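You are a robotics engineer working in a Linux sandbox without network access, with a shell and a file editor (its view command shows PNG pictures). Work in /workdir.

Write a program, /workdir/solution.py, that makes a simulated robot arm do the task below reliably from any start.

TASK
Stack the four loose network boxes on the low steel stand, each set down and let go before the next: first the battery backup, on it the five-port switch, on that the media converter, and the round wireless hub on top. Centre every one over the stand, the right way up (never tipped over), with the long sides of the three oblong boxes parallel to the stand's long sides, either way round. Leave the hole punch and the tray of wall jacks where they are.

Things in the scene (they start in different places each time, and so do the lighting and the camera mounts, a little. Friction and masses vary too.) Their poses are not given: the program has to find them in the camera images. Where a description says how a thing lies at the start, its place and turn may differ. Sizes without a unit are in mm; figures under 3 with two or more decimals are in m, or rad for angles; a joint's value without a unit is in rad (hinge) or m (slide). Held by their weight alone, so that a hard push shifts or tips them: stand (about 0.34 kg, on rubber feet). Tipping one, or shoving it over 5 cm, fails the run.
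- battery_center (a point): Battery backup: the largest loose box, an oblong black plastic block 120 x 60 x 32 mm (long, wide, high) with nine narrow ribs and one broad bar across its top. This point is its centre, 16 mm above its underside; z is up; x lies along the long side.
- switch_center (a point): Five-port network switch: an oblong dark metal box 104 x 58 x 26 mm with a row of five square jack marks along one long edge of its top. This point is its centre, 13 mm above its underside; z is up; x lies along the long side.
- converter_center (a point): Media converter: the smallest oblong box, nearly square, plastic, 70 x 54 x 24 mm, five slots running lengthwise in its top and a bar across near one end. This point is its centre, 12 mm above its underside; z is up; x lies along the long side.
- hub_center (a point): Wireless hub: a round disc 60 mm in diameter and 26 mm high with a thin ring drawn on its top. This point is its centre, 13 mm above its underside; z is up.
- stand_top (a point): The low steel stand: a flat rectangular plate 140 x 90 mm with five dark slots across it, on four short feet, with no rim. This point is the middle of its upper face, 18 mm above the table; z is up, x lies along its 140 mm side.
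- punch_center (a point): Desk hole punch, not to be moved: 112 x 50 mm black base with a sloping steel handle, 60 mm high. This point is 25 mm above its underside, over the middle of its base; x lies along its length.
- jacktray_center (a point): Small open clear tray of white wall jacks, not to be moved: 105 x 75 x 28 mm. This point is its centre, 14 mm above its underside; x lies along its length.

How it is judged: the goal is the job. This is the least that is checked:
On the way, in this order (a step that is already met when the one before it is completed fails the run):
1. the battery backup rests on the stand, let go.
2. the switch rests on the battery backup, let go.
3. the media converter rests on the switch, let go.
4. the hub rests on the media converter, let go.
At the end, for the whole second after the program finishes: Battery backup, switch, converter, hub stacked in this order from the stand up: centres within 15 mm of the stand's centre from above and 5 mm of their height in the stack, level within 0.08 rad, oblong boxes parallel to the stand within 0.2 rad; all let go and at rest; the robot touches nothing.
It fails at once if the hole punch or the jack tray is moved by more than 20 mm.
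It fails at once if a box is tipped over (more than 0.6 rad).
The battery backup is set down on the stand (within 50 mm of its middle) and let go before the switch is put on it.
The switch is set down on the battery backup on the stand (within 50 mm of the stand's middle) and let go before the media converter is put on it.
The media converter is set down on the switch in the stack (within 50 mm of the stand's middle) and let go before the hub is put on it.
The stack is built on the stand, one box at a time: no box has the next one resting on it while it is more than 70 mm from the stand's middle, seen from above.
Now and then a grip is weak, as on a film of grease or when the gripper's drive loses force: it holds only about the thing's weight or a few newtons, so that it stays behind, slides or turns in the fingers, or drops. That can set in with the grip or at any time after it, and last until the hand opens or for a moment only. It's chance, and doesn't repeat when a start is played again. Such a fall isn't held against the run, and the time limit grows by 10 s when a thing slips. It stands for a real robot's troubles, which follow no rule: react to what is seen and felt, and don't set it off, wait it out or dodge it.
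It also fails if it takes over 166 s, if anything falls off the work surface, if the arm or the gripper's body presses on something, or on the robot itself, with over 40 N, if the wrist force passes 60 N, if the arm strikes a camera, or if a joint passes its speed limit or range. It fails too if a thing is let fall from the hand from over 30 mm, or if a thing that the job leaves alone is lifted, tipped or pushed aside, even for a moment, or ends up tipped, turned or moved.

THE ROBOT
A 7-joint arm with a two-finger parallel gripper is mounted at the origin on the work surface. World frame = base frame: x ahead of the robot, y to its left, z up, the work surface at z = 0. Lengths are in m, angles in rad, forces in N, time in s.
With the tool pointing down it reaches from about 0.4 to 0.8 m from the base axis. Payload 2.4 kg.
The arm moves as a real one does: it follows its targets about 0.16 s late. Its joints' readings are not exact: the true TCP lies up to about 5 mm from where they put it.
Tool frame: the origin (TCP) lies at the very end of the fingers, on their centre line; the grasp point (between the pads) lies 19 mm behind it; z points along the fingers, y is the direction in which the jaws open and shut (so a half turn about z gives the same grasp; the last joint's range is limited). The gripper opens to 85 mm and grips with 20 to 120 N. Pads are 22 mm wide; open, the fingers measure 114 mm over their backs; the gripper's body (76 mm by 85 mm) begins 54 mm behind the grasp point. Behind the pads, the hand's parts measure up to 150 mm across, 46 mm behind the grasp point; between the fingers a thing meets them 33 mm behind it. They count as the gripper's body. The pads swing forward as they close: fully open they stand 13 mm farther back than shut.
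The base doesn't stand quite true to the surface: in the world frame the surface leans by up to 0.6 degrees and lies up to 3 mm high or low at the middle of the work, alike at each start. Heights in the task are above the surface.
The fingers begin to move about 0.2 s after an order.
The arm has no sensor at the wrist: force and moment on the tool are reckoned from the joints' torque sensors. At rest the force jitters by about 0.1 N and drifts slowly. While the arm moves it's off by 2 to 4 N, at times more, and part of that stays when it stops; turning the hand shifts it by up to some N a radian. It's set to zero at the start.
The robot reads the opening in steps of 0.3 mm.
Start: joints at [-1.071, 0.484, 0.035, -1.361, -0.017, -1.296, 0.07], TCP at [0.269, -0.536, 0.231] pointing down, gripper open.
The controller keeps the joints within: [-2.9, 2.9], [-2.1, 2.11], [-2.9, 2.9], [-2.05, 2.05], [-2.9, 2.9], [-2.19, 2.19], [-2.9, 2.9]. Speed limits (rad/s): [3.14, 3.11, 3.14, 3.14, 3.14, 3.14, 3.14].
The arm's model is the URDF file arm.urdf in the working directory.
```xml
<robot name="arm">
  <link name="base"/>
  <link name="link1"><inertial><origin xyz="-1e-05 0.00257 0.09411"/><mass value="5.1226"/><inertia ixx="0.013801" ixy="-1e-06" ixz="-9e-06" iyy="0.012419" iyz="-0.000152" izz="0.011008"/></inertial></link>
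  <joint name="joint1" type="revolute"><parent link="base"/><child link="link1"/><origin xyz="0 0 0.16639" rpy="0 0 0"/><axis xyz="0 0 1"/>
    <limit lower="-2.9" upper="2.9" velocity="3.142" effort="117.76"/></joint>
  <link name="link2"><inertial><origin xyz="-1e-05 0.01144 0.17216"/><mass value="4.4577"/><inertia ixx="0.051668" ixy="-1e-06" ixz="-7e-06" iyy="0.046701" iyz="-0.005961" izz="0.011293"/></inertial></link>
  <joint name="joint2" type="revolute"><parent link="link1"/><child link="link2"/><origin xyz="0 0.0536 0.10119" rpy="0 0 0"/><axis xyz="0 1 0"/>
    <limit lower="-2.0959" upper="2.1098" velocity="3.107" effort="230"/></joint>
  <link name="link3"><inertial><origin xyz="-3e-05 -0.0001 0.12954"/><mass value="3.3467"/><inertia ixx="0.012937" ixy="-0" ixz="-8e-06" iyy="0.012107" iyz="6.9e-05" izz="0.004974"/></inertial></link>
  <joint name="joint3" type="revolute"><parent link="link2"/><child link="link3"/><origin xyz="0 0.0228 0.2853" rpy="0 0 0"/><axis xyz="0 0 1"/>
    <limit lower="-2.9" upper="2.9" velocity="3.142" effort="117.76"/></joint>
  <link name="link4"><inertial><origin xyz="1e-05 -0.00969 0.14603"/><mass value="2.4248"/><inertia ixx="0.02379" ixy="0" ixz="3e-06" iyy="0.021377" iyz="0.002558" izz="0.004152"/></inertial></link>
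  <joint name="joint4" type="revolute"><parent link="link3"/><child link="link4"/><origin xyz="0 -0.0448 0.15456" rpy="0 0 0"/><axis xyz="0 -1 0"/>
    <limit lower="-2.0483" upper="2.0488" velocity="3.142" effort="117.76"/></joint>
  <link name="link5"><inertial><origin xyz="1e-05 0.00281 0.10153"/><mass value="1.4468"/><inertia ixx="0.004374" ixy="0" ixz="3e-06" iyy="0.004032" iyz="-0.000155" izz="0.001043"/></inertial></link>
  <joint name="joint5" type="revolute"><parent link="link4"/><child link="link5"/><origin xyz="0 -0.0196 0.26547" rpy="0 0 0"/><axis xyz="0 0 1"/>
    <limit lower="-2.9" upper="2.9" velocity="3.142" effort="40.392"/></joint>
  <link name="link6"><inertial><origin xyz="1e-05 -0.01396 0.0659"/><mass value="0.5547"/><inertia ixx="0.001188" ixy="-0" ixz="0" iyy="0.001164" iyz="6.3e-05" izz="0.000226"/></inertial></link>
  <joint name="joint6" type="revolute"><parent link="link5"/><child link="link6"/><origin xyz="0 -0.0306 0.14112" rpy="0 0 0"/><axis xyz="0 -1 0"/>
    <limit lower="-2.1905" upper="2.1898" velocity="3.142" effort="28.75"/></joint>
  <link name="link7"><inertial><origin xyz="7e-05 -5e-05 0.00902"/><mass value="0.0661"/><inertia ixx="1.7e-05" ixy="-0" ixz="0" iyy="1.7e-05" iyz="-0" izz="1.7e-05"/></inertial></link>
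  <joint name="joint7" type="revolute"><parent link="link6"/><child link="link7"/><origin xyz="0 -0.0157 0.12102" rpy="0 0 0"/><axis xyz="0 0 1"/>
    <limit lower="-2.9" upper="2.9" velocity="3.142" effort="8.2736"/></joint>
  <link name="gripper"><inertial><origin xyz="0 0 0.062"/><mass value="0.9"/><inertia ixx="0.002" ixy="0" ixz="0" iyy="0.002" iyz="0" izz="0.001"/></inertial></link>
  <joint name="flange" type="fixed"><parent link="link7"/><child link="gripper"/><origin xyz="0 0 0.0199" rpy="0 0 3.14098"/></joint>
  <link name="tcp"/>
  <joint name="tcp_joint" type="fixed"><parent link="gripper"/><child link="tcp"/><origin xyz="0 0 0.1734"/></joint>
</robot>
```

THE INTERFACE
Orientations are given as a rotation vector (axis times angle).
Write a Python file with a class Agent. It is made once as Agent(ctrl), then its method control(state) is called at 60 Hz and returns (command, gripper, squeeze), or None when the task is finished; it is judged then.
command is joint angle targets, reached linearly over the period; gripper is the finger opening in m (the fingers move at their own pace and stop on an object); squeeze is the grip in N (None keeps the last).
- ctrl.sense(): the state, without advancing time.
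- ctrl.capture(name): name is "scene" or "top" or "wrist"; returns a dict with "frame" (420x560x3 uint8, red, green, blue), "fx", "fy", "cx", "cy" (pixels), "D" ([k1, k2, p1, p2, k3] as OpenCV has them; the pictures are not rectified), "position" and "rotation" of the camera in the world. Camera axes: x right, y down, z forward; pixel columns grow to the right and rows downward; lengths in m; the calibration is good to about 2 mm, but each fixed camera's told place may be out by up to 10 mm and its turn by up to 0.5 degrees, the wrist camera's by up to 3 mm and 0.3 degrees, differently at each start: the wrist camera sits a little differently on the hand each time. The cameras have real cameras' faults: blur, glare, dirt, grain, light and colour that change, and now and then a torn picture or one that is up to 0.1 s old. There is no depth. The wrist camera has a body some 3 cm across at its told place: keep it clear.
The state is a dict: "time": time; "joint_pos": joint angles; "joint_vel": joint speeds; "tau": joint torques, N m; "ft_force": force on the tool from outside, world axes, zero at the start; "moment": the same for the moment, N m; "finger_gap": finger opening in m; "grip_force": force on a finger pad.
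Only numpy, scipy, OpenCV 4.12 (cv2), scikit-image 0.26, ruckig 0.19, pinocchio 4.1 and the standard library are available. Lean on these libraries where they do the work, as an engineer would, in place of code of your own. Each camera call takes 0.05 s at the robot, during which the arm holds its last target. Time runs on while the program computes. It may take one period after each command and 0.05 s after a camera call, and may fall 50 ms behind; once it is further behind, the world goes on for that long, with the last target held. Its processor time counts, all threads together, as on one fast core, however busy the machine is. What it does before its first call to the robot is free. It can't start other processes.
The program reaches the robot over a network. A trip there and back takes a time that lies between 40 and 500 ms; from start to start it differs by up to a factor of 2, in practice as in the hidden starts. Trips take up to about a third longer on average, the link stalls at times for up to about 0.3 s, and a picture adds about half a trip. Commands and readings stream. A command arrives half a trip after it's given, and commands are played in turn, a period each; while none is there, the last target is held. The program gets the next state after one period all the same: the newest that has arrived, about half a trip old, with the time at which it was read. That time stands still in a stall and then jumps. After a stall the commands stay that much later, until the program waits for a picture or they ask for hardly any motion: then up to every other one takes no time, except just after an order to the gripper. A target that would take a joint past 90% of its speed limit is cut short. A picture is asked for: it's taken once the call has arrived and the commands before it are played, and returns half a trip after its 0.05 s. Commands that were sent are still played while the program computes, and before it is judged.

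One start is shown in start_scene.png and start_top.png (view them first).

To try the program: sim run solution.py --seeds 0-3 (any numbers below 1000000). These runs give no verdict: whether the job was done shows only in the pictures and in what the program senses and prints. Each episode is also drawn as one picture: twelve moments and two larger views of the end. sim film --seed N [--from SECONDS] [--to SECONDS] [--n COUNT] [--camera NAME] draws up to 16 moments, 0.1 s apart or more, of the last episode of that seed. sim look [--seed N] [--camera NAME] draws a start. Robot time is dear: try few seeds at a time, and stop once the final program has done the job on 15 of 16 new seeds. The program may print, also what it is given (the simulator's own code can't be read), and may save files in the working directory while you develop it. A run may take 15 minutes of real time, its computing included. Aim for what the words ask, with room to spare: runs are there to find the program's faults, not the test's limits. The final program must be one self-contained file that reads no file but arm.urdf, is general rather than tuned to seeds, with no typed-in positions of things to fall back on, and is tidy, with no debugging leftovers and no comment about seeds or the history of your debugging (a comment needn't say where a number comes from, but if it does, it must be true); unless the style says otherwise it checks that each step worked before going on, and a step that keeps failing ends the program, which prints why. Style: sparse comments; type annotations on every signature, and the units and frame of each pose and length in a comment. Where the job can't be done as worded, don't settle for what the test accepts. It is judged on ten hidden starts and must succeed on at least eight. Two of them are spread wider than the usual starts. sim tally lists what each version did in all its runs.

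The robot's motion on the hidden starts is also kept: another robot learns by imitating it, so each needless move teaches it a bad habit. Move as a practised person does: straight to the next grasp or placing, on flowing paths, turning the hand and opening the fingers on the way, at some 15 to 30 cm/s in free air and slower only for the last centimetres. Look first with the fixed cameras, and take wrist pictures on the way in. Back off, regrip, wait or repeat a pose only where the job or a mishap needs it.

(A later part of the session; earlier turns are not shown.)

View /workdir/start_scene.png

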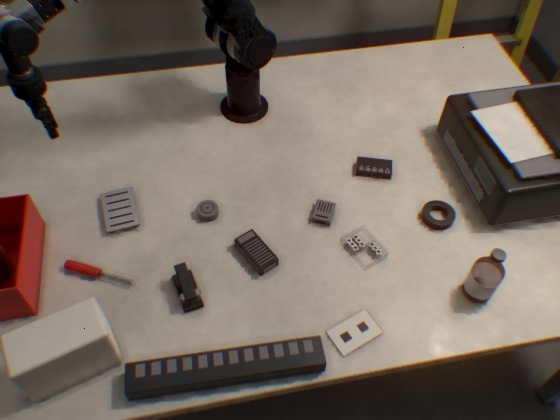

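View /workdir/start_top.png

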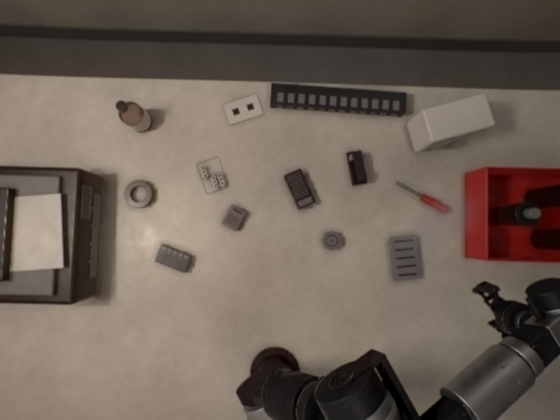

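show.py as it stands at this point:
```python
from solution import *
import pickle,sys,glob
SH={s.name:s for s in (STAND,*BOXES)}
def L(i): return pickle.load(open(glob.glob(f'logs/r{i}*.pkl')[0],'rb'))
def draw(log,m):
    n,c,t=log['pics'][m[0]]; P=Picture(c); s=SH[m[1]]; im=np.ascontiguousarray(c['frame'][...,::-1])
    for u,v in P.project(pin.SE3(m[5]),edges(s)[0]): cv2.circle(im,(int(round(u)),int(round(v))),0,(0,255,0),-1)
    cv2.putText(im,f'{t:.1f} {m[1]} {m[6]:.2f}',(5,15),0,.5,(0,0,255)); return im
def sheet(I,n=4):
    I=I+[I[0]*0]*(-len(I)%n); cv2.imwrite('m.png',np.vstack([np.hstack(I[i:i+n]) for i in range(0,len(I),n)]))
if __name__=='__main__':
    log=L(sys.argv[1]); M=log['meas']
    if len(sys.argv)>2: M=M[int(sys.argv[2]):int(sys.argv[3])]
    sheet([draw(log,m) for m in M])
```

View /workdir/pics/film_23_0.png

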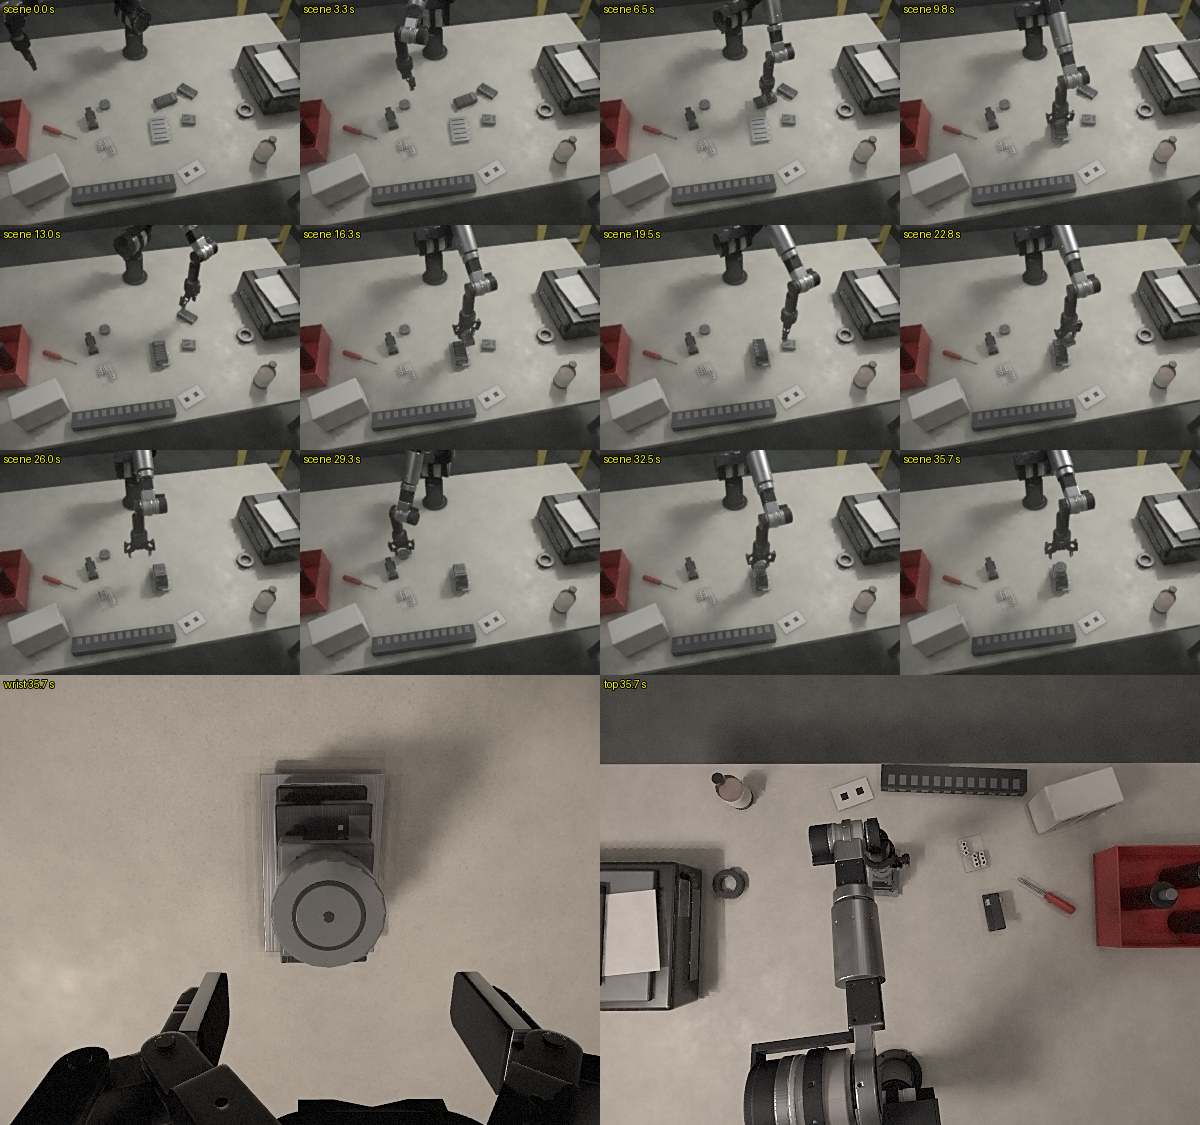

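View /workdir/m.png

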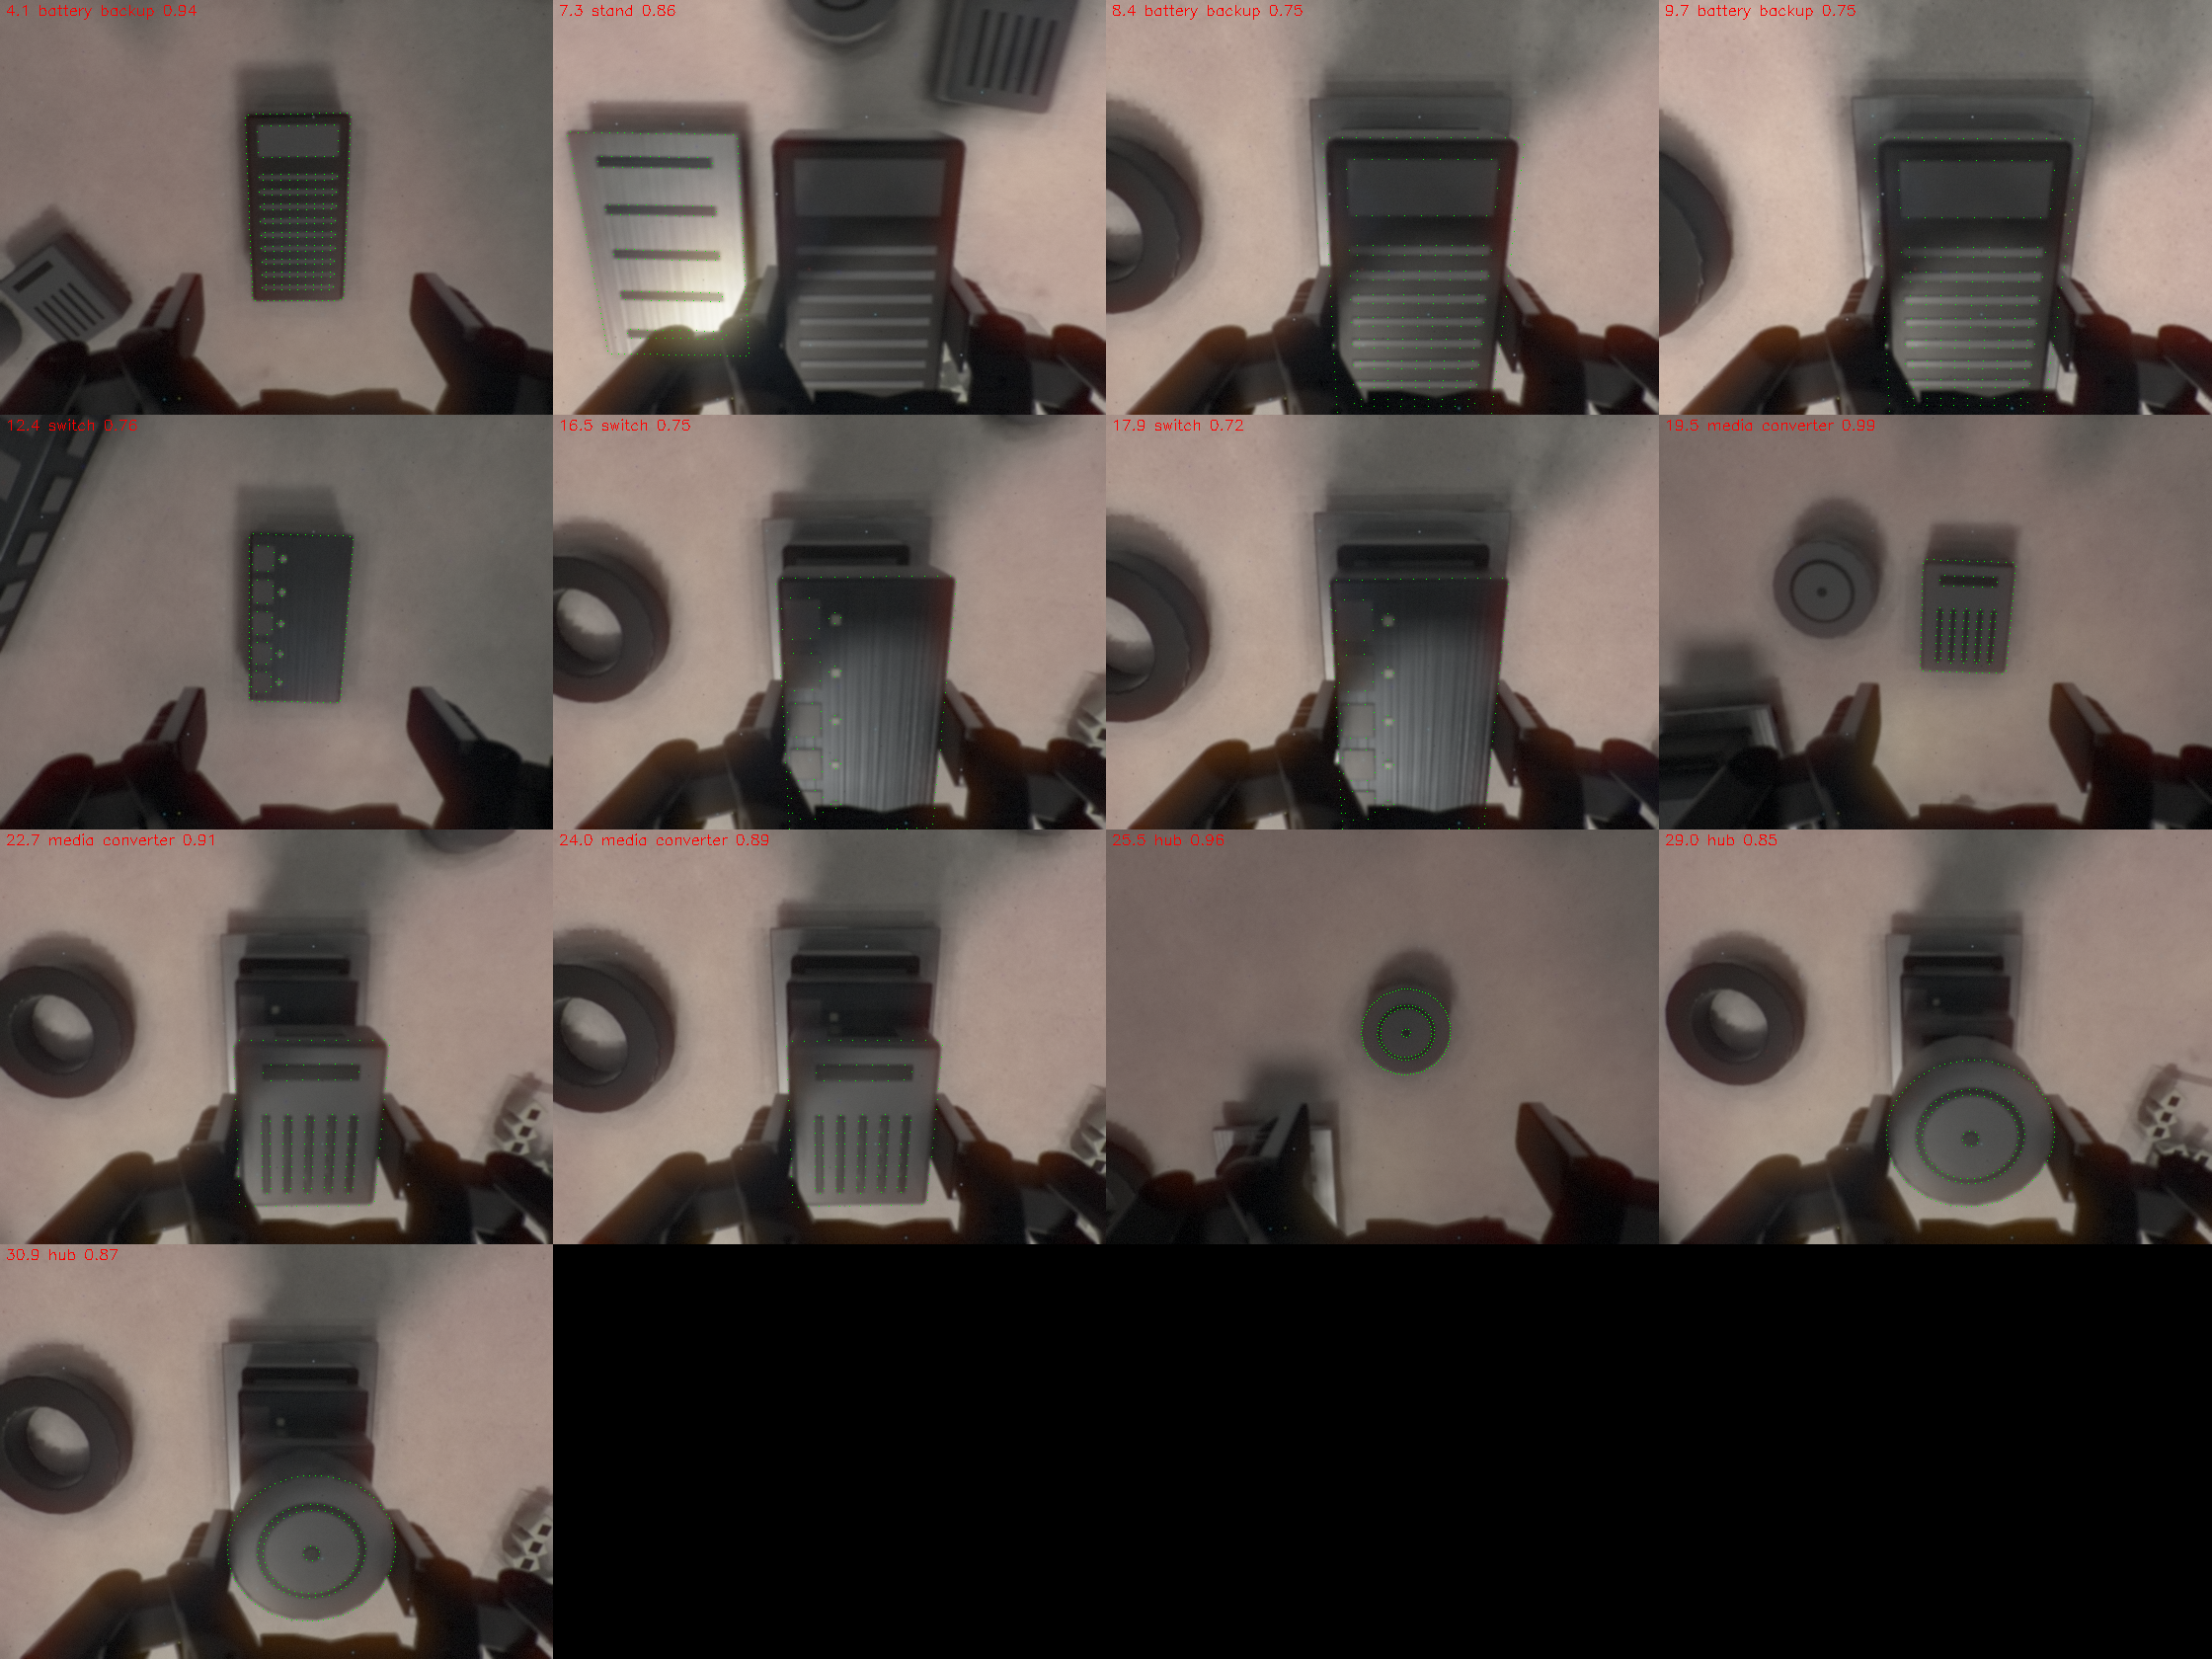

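```bash
cd /workdir; cat > tr.py <<'E'
from show import *
np.set_printoptions(precision=1,suppress=True,linewidth=200)
log=L(sys.argv[1]); a,b=float(sys.argv[2]),float(sys.argv[3]); k=int(sys.argv[4]) if len(sys.argv)>4 else 4
for st,lead,cmd,m,op in log['ticks'][::k]:
    if a<=st['time']<=b: print(f"{st['time']:.2f} lead {lead[2]*1e3:.1f} cmd {cmd[:3]*1e3} meas {m[:3]*1e3} F {st['ft_force']} op {op*1e3:.0f} gap {st['finger_gap']*1e3:.1f} gf {st['grip_force']:.1f}")
E
python tr.py 19018 4 10.6; python tr.py 19020 23.2 25.6
```

```text
4.16 lead 92.2 cmd [541.2 -52.5 101.9] meas [539.6 -53.6 102.5] F [ 0.9  1.4 -0.6] op 82 gap 82.1 gf 0.0
4.22 lead 79.1 cmd [541.2 -52.7 100.8] meas [540.1 -53.3 102.5] F [ 0.6  0.7 -0.9] op 82 gap 82.1 gf 0.0
4.29 lead 66.0 cmd [540.9 -53.4  96.7] meas [540.5 -53.3 102.5] F [ 0.3  1.2 -0.5] op 82 gap 82.1 gf 0.0
4.36 lead 50.8 cmd [540.3 -54.9  88.6] meas [540.8 -53.4 102.4] F [-0.   1.4 -0.8] op 82 gap 82.1 gf 0.0
4.42 lead 42.1 cmd [539.5 -56.8  77.2] meas [541.1 -53.4 102. ] F [-0.4  0.5 -0.6] op 82 gap 82.1 gf 0.0
4.49 lead 33.5 cmd [538.7 -58.8  64.4] meas [542.2 -53.4 100.6] F [0.8 0.4 0.3] op 82 gap 82.1 gf 0.0
4.55 lead 24.8 cmd [538.1 -60.2  52.4] meas [542.9 -53.7  96.9] F [1.2 2.2 0.8] op 82 gap 82.1 gf 0.0
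4.62 lead 16.1 cmd [537.8 -61.   41.8] meas [542.  -54.8  88.2] F [1.  0.6 1.3] op 82 gap 82.1 gf 0.0
4.69 lead 7.5 cmd [537.7 -61.2  32.4] meas [540.7 -56.4  77.5] F [1.  1.3 0.6] op 82 gap 82.1 gf 0.0
4.73 lead 3.0 cmd [537.7 -61.2  23.7] meas [540.  -57.5  70.2] F [1.2 1.5 0.5] op 82 gap 82.1 gf 0.0
4.83 lead 3.0 cmd [537.7 -61.2  15.5] meas [538.6 -59.5  54. ] F [0.9 1.5 1. ] op 82 gap 82.1 gf 0.0
4.89 lead 3.0 cmd [537.7 -61.2   8.9] meas [538.  -60.3  43.2] F [0.5 0.6 0.8] op 82 gap 82.1 gf 0.0
4.96 lead 3.0 cmd [537.7 -61.2   4.8] meas [537.8 -60.7  33.5] F [ 1.1  0.3 -0.5] op 82 gap 82.1 gf 0.0
5.03 lead 3.0 cmd [537.7 -61.2   3.2] meas [537.8 -60.9  24.7] F [1.5 1.6 0.2] op 48 gap 82.1 gf 0.0
5.08 lead 3.0 cmd [537.7 -61.2   3. ] meas [537.7 -61.   18.6] F [ 0.4  0.8 -0.1] op 48 gap 82.1 gf 0.0
5.14 lead 3.0 cmd [537.7 -61.2   3. ] meas [537.5 -61.1  11.8] F [1.9 2.  1.1] op 48 gap 82.1 gf 0.0
5.21 lead 3.0 cmd [537.7 -61.2   3. ] meas [537.3 -61.    7. ] F [1.5 1.8 0.5] op 48 gap 82.1 gf 0.0
5.28 lead 3.0 cmd [537.7 -61.2   3. ] meas [537.4 -60.9   4.5] F [1.2 2.  0.1] op 48 gap 82.1 gf 0.0
5.36 lead 3.0 cmd [537.7 -61.2   3. ] meas [537.8 -61.    3.6] F [0.8 1.7 0.7] op 48 gap 75.3 gf 0.0
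5.42 lead 3.0 cmd [537.7 -61.2   3. ] meas [538.1 -61.    3.6] F [0.7 1.5 1.1] op 48 gap 66.1 gf 0.0
5.48 lead 6.3 cmd [537.7 -61.2   3. ] meas [538.4 -61.2   3.8] F [ 7.8 -0.2  0.9] op 48 gap 59.3 gf 33.7
5.56 lead 19.6 cmd [537.7 -61.2   3.4] meas [538.3 -61.2   3.7] F [-0.9  3.6 15.9] op 48 gap 59.3 gf 35.7
5.62 lead 33.0 cmd [537.7 -61.2   5.8] meas [538.3 -61.2   3.7] F [-0.9  3.6 15.5] op 48 gap 59.3 gf 35.6
5.68 lead 46.3 cmd [537.7 -61.2  11.9] meas [538.3 -61.2   3.7] F [-0.9  3.5 15.4] op 48 gap 59.3 gf 35.6
5.76 lead 59.6 cmd [537.7 -61.2  22. ] meas [538.3 -61.2   3.8] F [-0.4  3.3 12.6] op 48 gap 59.3 gf 35.4
5.83 lead 71.4 cmd [537.7 -61.2  34.6] meas [538.2 -61.2   3.9] F [ 0.8  1.4 -3.3] op 48 gap 59.3 gf 33.5
5.89 lead 71.4 cmd [537.7 -60.6  47.7] meas [536.9 -61.2   5.6] F [ 0.5  1.9 -4.4] op 48 gap 59.3 gf 33.4
5.96 lead 71.4 cmd [537.7 -57.4  59. ] meas [535.2 -61.3  10.8] F [-0.5  1.2 -5.1] op 48 gap 59.3 gf 33.4
6.03 lead 71.4 cmd [537.7 -49.1  66.7] meas [535.1 -61.2  20.3] F [ 1.4  0.7 -4.6] op 48 gap 59.3 gf 33.4
6.09 lead 71.4 cmd [537.6 -35.4  70.4] meas [536.1 -61.2  32.6] F [ 1.2  1.7 -4.2] op 48 gap 59.3 gf 33.4
6.15 lead 71.4 cmd [537.5 -18.4  71.4] meas [536.9 -61.   43.7] F [ 0.3  0.6 -3.2] op 48 gap 59.3 gf 33.5
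6.19 lead 71.4 cmd [537.4  -0.4  71.4] meas [537.3 -59.7  51. ] F [ 0.3  0.3 -3.5] op 48 gap 59.3 gf 33.5
6.26 lead 71.4 cmd [537.2  17.6  71.4] meas [537.7 -54.1  60.6] F [ 0.3  0.2 -2.7] op 48 gap 59.3 gf 33.5
6.36 lead 71.4 cmd [537.1  35.6  71.4] meas [538.2 -36.5  68.7] F [ 0.8  0.3 -2.7] op 48 gap 59.3 gf 33.5
6.42 lead 71.4 cmd [537.   53.6  71.4] meas [538.7 -20.7  71. ] F [ 1.6  1.7 -3.3] op 48 gap 59.3 gf 33.5
6.49 lead 71.4 cmd [536.9  71.6  71.4] meas [538.8  -3.4  71.8] F [ 2.6  0.1 -2.6] op 48 gap 59.3 gf 33.5
6.56 lead 71.4 cmd [536.8  89.6  71.4] meas [538.3  14.5  71.9] F [ 1.9  2.6 -3.9] op 48 gap 59.3 gf 33.5
6.61 lead 71.4 cmd [536.7 107.6  71.4] meas [537.5  27.9  72. ] F [ 1.1  1.2 -3.9] op 48 gap 59.3 gf 33.5
6.68 lead 71.4 cmd [536.5 125.6  71.4] meas [537.1  48.2  72.3] F [ 0.7  1.3 -3.5] op 48 gap 59.3 gf 33.5
6.74 lead 71.4 cmd [536.4 143.5  71.4] meas [537.1  64.   72.5] F [ 1.6  1.1 -2.6] op 48 gap 59.3 gf 33.5
6.83 lead 71.4 cmd [536.3 160.4  71.4] meas [537.   86.5  72.6] F [ 0.8  2.7 -3.7] op 48 gap 59.3 gf 33.5
6.89 lead 71.4 cmd [536.2 173.7  71.4] meas [536.9 104.5  72.6] F [ 1.2  1.6 -3.4] op 48 gap 59.3 gf 33.5
6.96 lead 71.4 cmd [536.2 181.7  71.4] meas [536.8 122.4  72.6] F [ 2.4  2.7 -2.7] op 48 gap 59.3 gf 33.5
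7.01 lead 71.4 cmd [536.2 184.7  71.4] meas [536.7 135.1  72.6] F [ 1.1  2.1 -3.2] op 48 gap 59.3 gf 33.5
7.09 lead 71.4 cmd [536.2 185.2  71.4] meas [536.5 155.1  72.5] F [ 1.3  3.8 -3. ] op 48 gap 59.3 gf 33.5
7.36 lead 71.4 cmd [536.2 185.3  71.4] meas [535.8 184.3  71.7] F [ 1.1  2.7 -2.5] op 48 gap 59.3 gf 33.5
7.39 lead 71.4 cmd [536.2 186.9  71.4] meas [535.7 184.6  71.6] F [ 1.3  2.3 -2.6] op 48 gap 59.3 gf 33.5
7.48 lead 71.4 cmd [536.3 192.5  71.4] meas [535.9 184.7  71.6] F [ 0.9  2.6 -2.6] op 48 gap 59.3 gf 33.5
7.54 lead 71.4 cmd [536.4 203.6  71.4] meas [536.  184.8  71.6] F [ 0.7  2.6 -2.6] op 48 gap 59.3 gf 33.5
7.62 lead 71.4 cmd [536.6 219.2  71.4] meas [536.1 185.4  71.6] F [ 0.9  2.5 -3. ] op 48 gap 59.3 gf 33.5
7.67 lead 68.1 cmd [536.9 237.   71.4] meas [536.1 187.3  71.6] F [ 2.   1.6 -2.9] op 48 gap 59.3 gf 33.5
7.76 lead 54.8 cmd [537.1 254.6  71. ] meas [536.3 194.5  71.6] F [ 2.3  1.8 -1.7] op 48 gap 59.3 gf 33.5
7.81 lead 44.1 cmd [537.3 269.9  68.6] meas [536.7 201.8  71.7] F [ 1.8  1.6 -2.9] op 48 gap 59.3 gf 33.5
7.89 lead 44.1 cmd [537.5 280.5  62.8] meas [537.1 218.8  71.7] F [ 2.1  1.6 -3.4] op 48 gap 59.3 gf 33.5
7.96 lead 44.1 cmd [537.6 285.6  55. ] meas [537.4 235.2  71.6] F [ 2.7  2.2 -2.5] op 48 gap 59.3 gf 33.5
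8.02 lead 44.1 cmd [537.6 286.9  48.3] meas [537.8 250.   70.9] F [ 2.1  3.2 -2.9] op 48 gap 59.3 gf 33.5
8.08 lead 44.1 cmd [537.6 287.   44.9] meas [538.2 265.4  68.5] F [ 1.7  3.9 -2.2] op 48 gap 59.3 gf 33.5
8.16 lead 44.1 cmd [537.6 287.   44.1] meas [537.7 277.7  62.8] F [ 2.6  4.6 -2.6] op 48 gap 59.3 gf 33.5
8.22 lead 41.2 cmd [537.6 287.   44.1] meas [537.2 283.6  55.7] F [ 1.8  5.1 -3.6] op 48 gap 59.3 gf 33.5
8.49 lead 37.9 cmd [537.6 287.   43.8] meas [537.5 286.6  44.5] F [ 1.4  3.  -2.4] op 48 gap 59.3 gf 33.5
8.56 lead 34.7 cmd [537.4 287.   42.8] meas [537.7 286.7  44.5] F [ 1.   3.  -2.4] op 48 gap 59.3 gf 33.5
8.61 lead 31.4 cmd [537.1 287.1  40.7] meas [537.8 286.8  44.5] F [ 0.9  3.2 -2.5] op 48 gap 59.3 gf 33.5
8.69 lead 27.3 cmd [536.7 287.1  37.6] meas [537.9 286.8  44.5] F [ 0.8  3.1 -2.5] op 48 gap 59.3 gf 33.5
8.75 lead 23.9 cmd [536.1 287.1  34.2] meas [537.8 286.8  44.2] F [ 1.   3.4 -2.2] op 48 gap 59.3 gf 33.5
8.82 lead 20.6 cmd [535.7 287.1  30.7] meas [537.4 286.7  42.7] F [ 0.7  2.6 -1.9] op 48 gap 59.3 gf 33.5
8.89 lead 17.3 cmd [535.3 287.1  27.2] meas [536.7 287.3  40.4] F [ 0.9  3.5 -1.8] op 48 gap 59.3 gf 33.5
8.96 lead 17.1 cmd [535.2 287.1  23.7] meas [536.4 287.7  37.7] F [ 0.7  3.6 -3.5] op 48 gap 59.3 gf 33.5
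9.03 lead 17.1 cmd [535.1 287.2  20.6] meas [536.2 287.8  34.6] F [ 1.8  2.2 -3.5] op 48 gap 59.3 gf 33.5
9.07 lead 17.1 cmd [535.1 287.2  18.5] meas [535.9 287.8  32.1] F [ 2.3  2.4 -3.1] op 48 gap 59.3 gf 33.5
9.16 lead 17.1 cmd [535.1 287.2  17.4] meas [535.1 287.3  27.7] F [ 2.   2.  -1.8] op 48 gap 59.3 gf 33.5
9.22 lead 17.1 cmd [535.1 287.2  17.1] meas [534.9 287.1  24.2] F [ 2.   3.7 -2.6] op 48 gap 59.3 gf 33.5
9.29 lead 17.1 cmd [535.1 287.2  17.1] meas [535.  287.1  21.6] F [-1.2  4.8  8.7] op 82 gap 59.3 gf 34.9
9.35 lead 17.1 cmd [535.1 287.2  17.1] meas [535.2 287.2  20.7] F [-5.3  3.  21.1] op 82 gap 59.3 gf 36.4
9.42 lead 17.1 cmd [535.1 287.2  17.1] meas [535.7 287.3  20.7] F [-3.8  3.1 17.7] op 82 gap 59.3 gf 36.1
9.69 lead 20.4 cmd [535.1 287.2  17.1] meas [536.8 288.   18.9] F [2.3 3.4 0.7] op 82 gap 72.4 gf 0.0
9.77 lead 33.8 cmd [535.1 287.2  17.5] meas [536.5 287.7  18. ] F [1.2 3.4 1.3] op 82 gap 81.3 gf 0.0
9.82 lead 47.1 cmd [535.1 287.2  19.9] meas [536.2 287.5  17.7] F [0.9 3.2 0.7] op 82 gap 82.1 gf 0.0
9.90 lead 60.4 cmd [535.1 287.2  26.1] meas [535.9 287.3  17.4] F [0.5 3.3 0.3] op 82 gap 82.1 gf 0.0
9.96 lead 71.1 cmd [535.1 287.1  36.2] meas [535.7 287.2  17.3] F [0.6 2.9 0.1] op 80 gap 82.1 gf 0.0
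10.03 lead 72.1 cmd [535.3 286.6  48.4] meas [535.4 287.1  17.5] F [ 1.1  3.  -0.3] op 80 gap 82.1 gf 0.0
10.09 lead 73.0 cmd [536.4 283.5  59.6] meas [534.3 286.5  19.3] F [ 1.9  3.1 -1. ] op 80 gap 82.1 gf 0.0
10.17 lead 73.9 cmd [539.1 275.7  67.4] meas [533.1 285.8  25.7] F [ 2.3  3.  -1. ] op 80 gap 82.1 gf 0.0
10.23 lead 74.9 cmd [543.5 262.8  71.4] meas [533.6 285.8  35.8] F [ 1.2  3.2 -1.3] op 80 gap 82.1 gf 0.0
10.29 lead 75.8 cmd [549.1 246.8  73.1] meas [534.9 285.4  46.5] F [ 2.   4.  -0.8] op 80 gap 80.5 gf 0.0
10.36 lead 76.8 cmd [555.  229.8  74.1] meas [537.2 282.7  57.7] F [ 2.2  4.  -0.2] op 80 gap 79.9 gf 0.0
10.43 lead 77.7 cmd [560.9 212.8  75. ] meas [540.2 276.   65.9] F [0.9 4.9 0.7] op 80 gap 79.9 gf 0.0
10.50 lead 78.6 cmd [566.8 195.9  75.9] meas [545.7 263.5  71.6] F [2.4 5.2 0.1] op 80 gap 79.9 gf 0.0
10.56 lead 79.6 cmd [572.7 178.9  76.9] meas [550.1 250.6  73.7] F [1.7 3.6 0. ] op 80 gap 79.9 gf 0.0
23.20 lead 97.8 cmd [600.   27.6 101.9] meas [600.   28.4 104.2] F [-6.1 -0.1 -2.2] op 42 gap 53.4 gf 34.0
23.26 lead 94.5 cmd [600.   27.7 101.4] meas [600.   28.3 103.7] F [-5.8 -0.  -1.6] op 42 gap 53.4 gf 34.0
23.31 lead 91.3 cmd [600.   28.   99.9] meas [600.   28.2 103.3] F [-5.4 -0.  -1.8] op 42 gap 53.4 gf 34.0
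23.39 lead 87.5 cmd [600.   28.5  97.4] meas [600.   28.  102.9] F [-5.6 -0.4 -1.9] op 42 gap 53.4 gf 34.0
23.45 lead 84.2 cmd [600.   29.1  94.1] meas [600.1  27.9 102.6] F [-5.5 -0.2 -1.6] op 42 gap 53.4 gf 34.0
23.54 lead 80.9 cmd [600.   29.6  90.7] meas [600.4  27.7 102. ] F [-5.1 -0.6 -1.2] op 42 gap 53.4 gf 34.0
23.59 lead 79.0 cmd [599.9  29.9  87.2] meas [600.7  27.8 101.3] F [-4.5 -1.6 -1.6] op 42 gap 53.4 gf 34.0
23.66 lead 79.0 cmd [599.9  30.   84. ] meas [601.2  28.   99.5] F [-5.3 -2.1 -1.1] op 42 gap 53.4 gf 34.0
23.74 lead 79.0 cmd [599.9  30.   81.4] meas [600.8  28.3  95.6] F [-4.7 -1.2 -1.9] op 42 gap 53.4 gf 34.0
23.80 lead 79.0 cmd [599.9  30.   79.8] meas [600.4  28.4  92.6] F [-5.  -1.5 -1.9] op 42 gap 53.4 gf 34.0
23.88 lead 79.0 cmd [599.9  30.   79.1] meas [600.1  28.8  88.9] F [-5.  -1.5 -1.3] op 42 gap 53.4 gf 34.0
23.94 lead 79.0 cmd [599.9  30.   79. ] meas [600.   29.2  85.8] F [-4.7 -0.  -1.9] op 42 gap 53.4 gf 34.0
23.99 lead 79.0 cmd [599.9  30.   79. ] meas [599.9  29.3  83.7] F [-5.  -1.2 -2.7] op 42 gap 53.4 gf 34.0
24.04 lead 79.0 cmd [599.9  30.   79. ] meas [599.8  29.5  82.1] F [-4.1 -1.2 -2.7] op 42 gap 53.4 gf 34.0
24.06 lead 79.0 cmd [599.9  30.   79. ] meas [599.8  29.5  81.6] F [-4.4 -1.6 -3.1] op 42 gap 53.4 gf 34.0
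24.06 lead 79.0 cmd [599.9  30.   79. ] meas [599.8  29.5  81.6] F [-4.4 -1.6 -3.1] op 42 gap 53.4 gf 34.0
24.06 lead 79.0 cmd [599.9  30.   79. ] meas [599.8  29.5  81.6] F [-4.4 -1.6 -3.1] op 42 gap 53.4 gf 34.0
24.32 lead 79.0 cmd [599.9  30.   79. ] meas [600.4  29.7  80.8] F [-7.5 -2.4 11.7] op 76 gap 53.4 gf 35.6
24.37 lead 79.0 cmd [599.9  30.   79. ] meas [600.5  29.7  80.8] F [-7.4 -2.4 11.7] op 76 gap 53.4 gf 35.6
24.47 lead 79.0 cmd [599.9  30.   79. ] meas [600.5  29.7  80.8] F [-7.6 -2.5 11.8] op 76 gap 53.4 gf 35.6
24.89 lead 85.7 cmd [599.9  30.   79. ] meas [600.2  29.7  79.1] F [-5.  -1.4 -0.5] op 76 gap 75.6 gf 0.0
24.97 lead 99.0 cmd [599.9  30.   79.8] meas [600.1  29.7  79. ] F [-4.8 -1.4 -0.3] op 76 gap 75.9 gf 0.0
25.02 lead 112.4 cmd [599.9  30.   83. ] meas [600.1  29.7  79. ] F [-4.7 -1.6 -0.4] op 76 gap 75.9 gf 0.0
25.10 lead 121.0 cmd [599.9  30.   90.2] meas [600.1  29.9  79. ] F [-5.  -1.5 -0.6] op 82 gap 75.9 gf 0.0
25.18 lead 121.0 cmd [599.3  29.2 100.5] meas [600.1  29.9  79. ] F [-4.8 -1.5 -0.7] op 82 gap 75.9 gf 0.0
25.24 lead 121.0 cmd [596.6  25.8 110.7] meas [600.1  30.   79. ] F [-4.9 -1.5 -0.6] op 82 gap 75.9 gf 0.0
25.31 lead 121.0 cmd [590.6  18.2 117.5] meas [599.3  29.9  79.3] F [-4.6 -0.5 -0.8] op 82 gap 75.9 gf 0.0
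25.38 lead 121.0 cmd [581.5   6.6 120.3] meas [597.9  29.6  82.3] F [-4.  -1.9 -1.5] op 82 gap 75.9 gf 0.0
25.44 lead 121.0 cmd [570.7  -7.1 120.9] meas [597.8  29.7  89.6] F [-4.8 -0.6 -1.9] op 82 gap 75.9 gf 0.0
25.49 lead 121.0 cmd [559.5 -21.2 121. ] meas [597.8  29.4  97.1] F [-4.6 -0.6  0.5] op 82 gap 79.4 gf 0.0
25.57 lead 121.0 cmd [548.4 -35.3 121. ] meas [596.2  25.4 109.9] F [-3.  -0.4 -1. ] op 82 gap 82.1 gf 0.0
```

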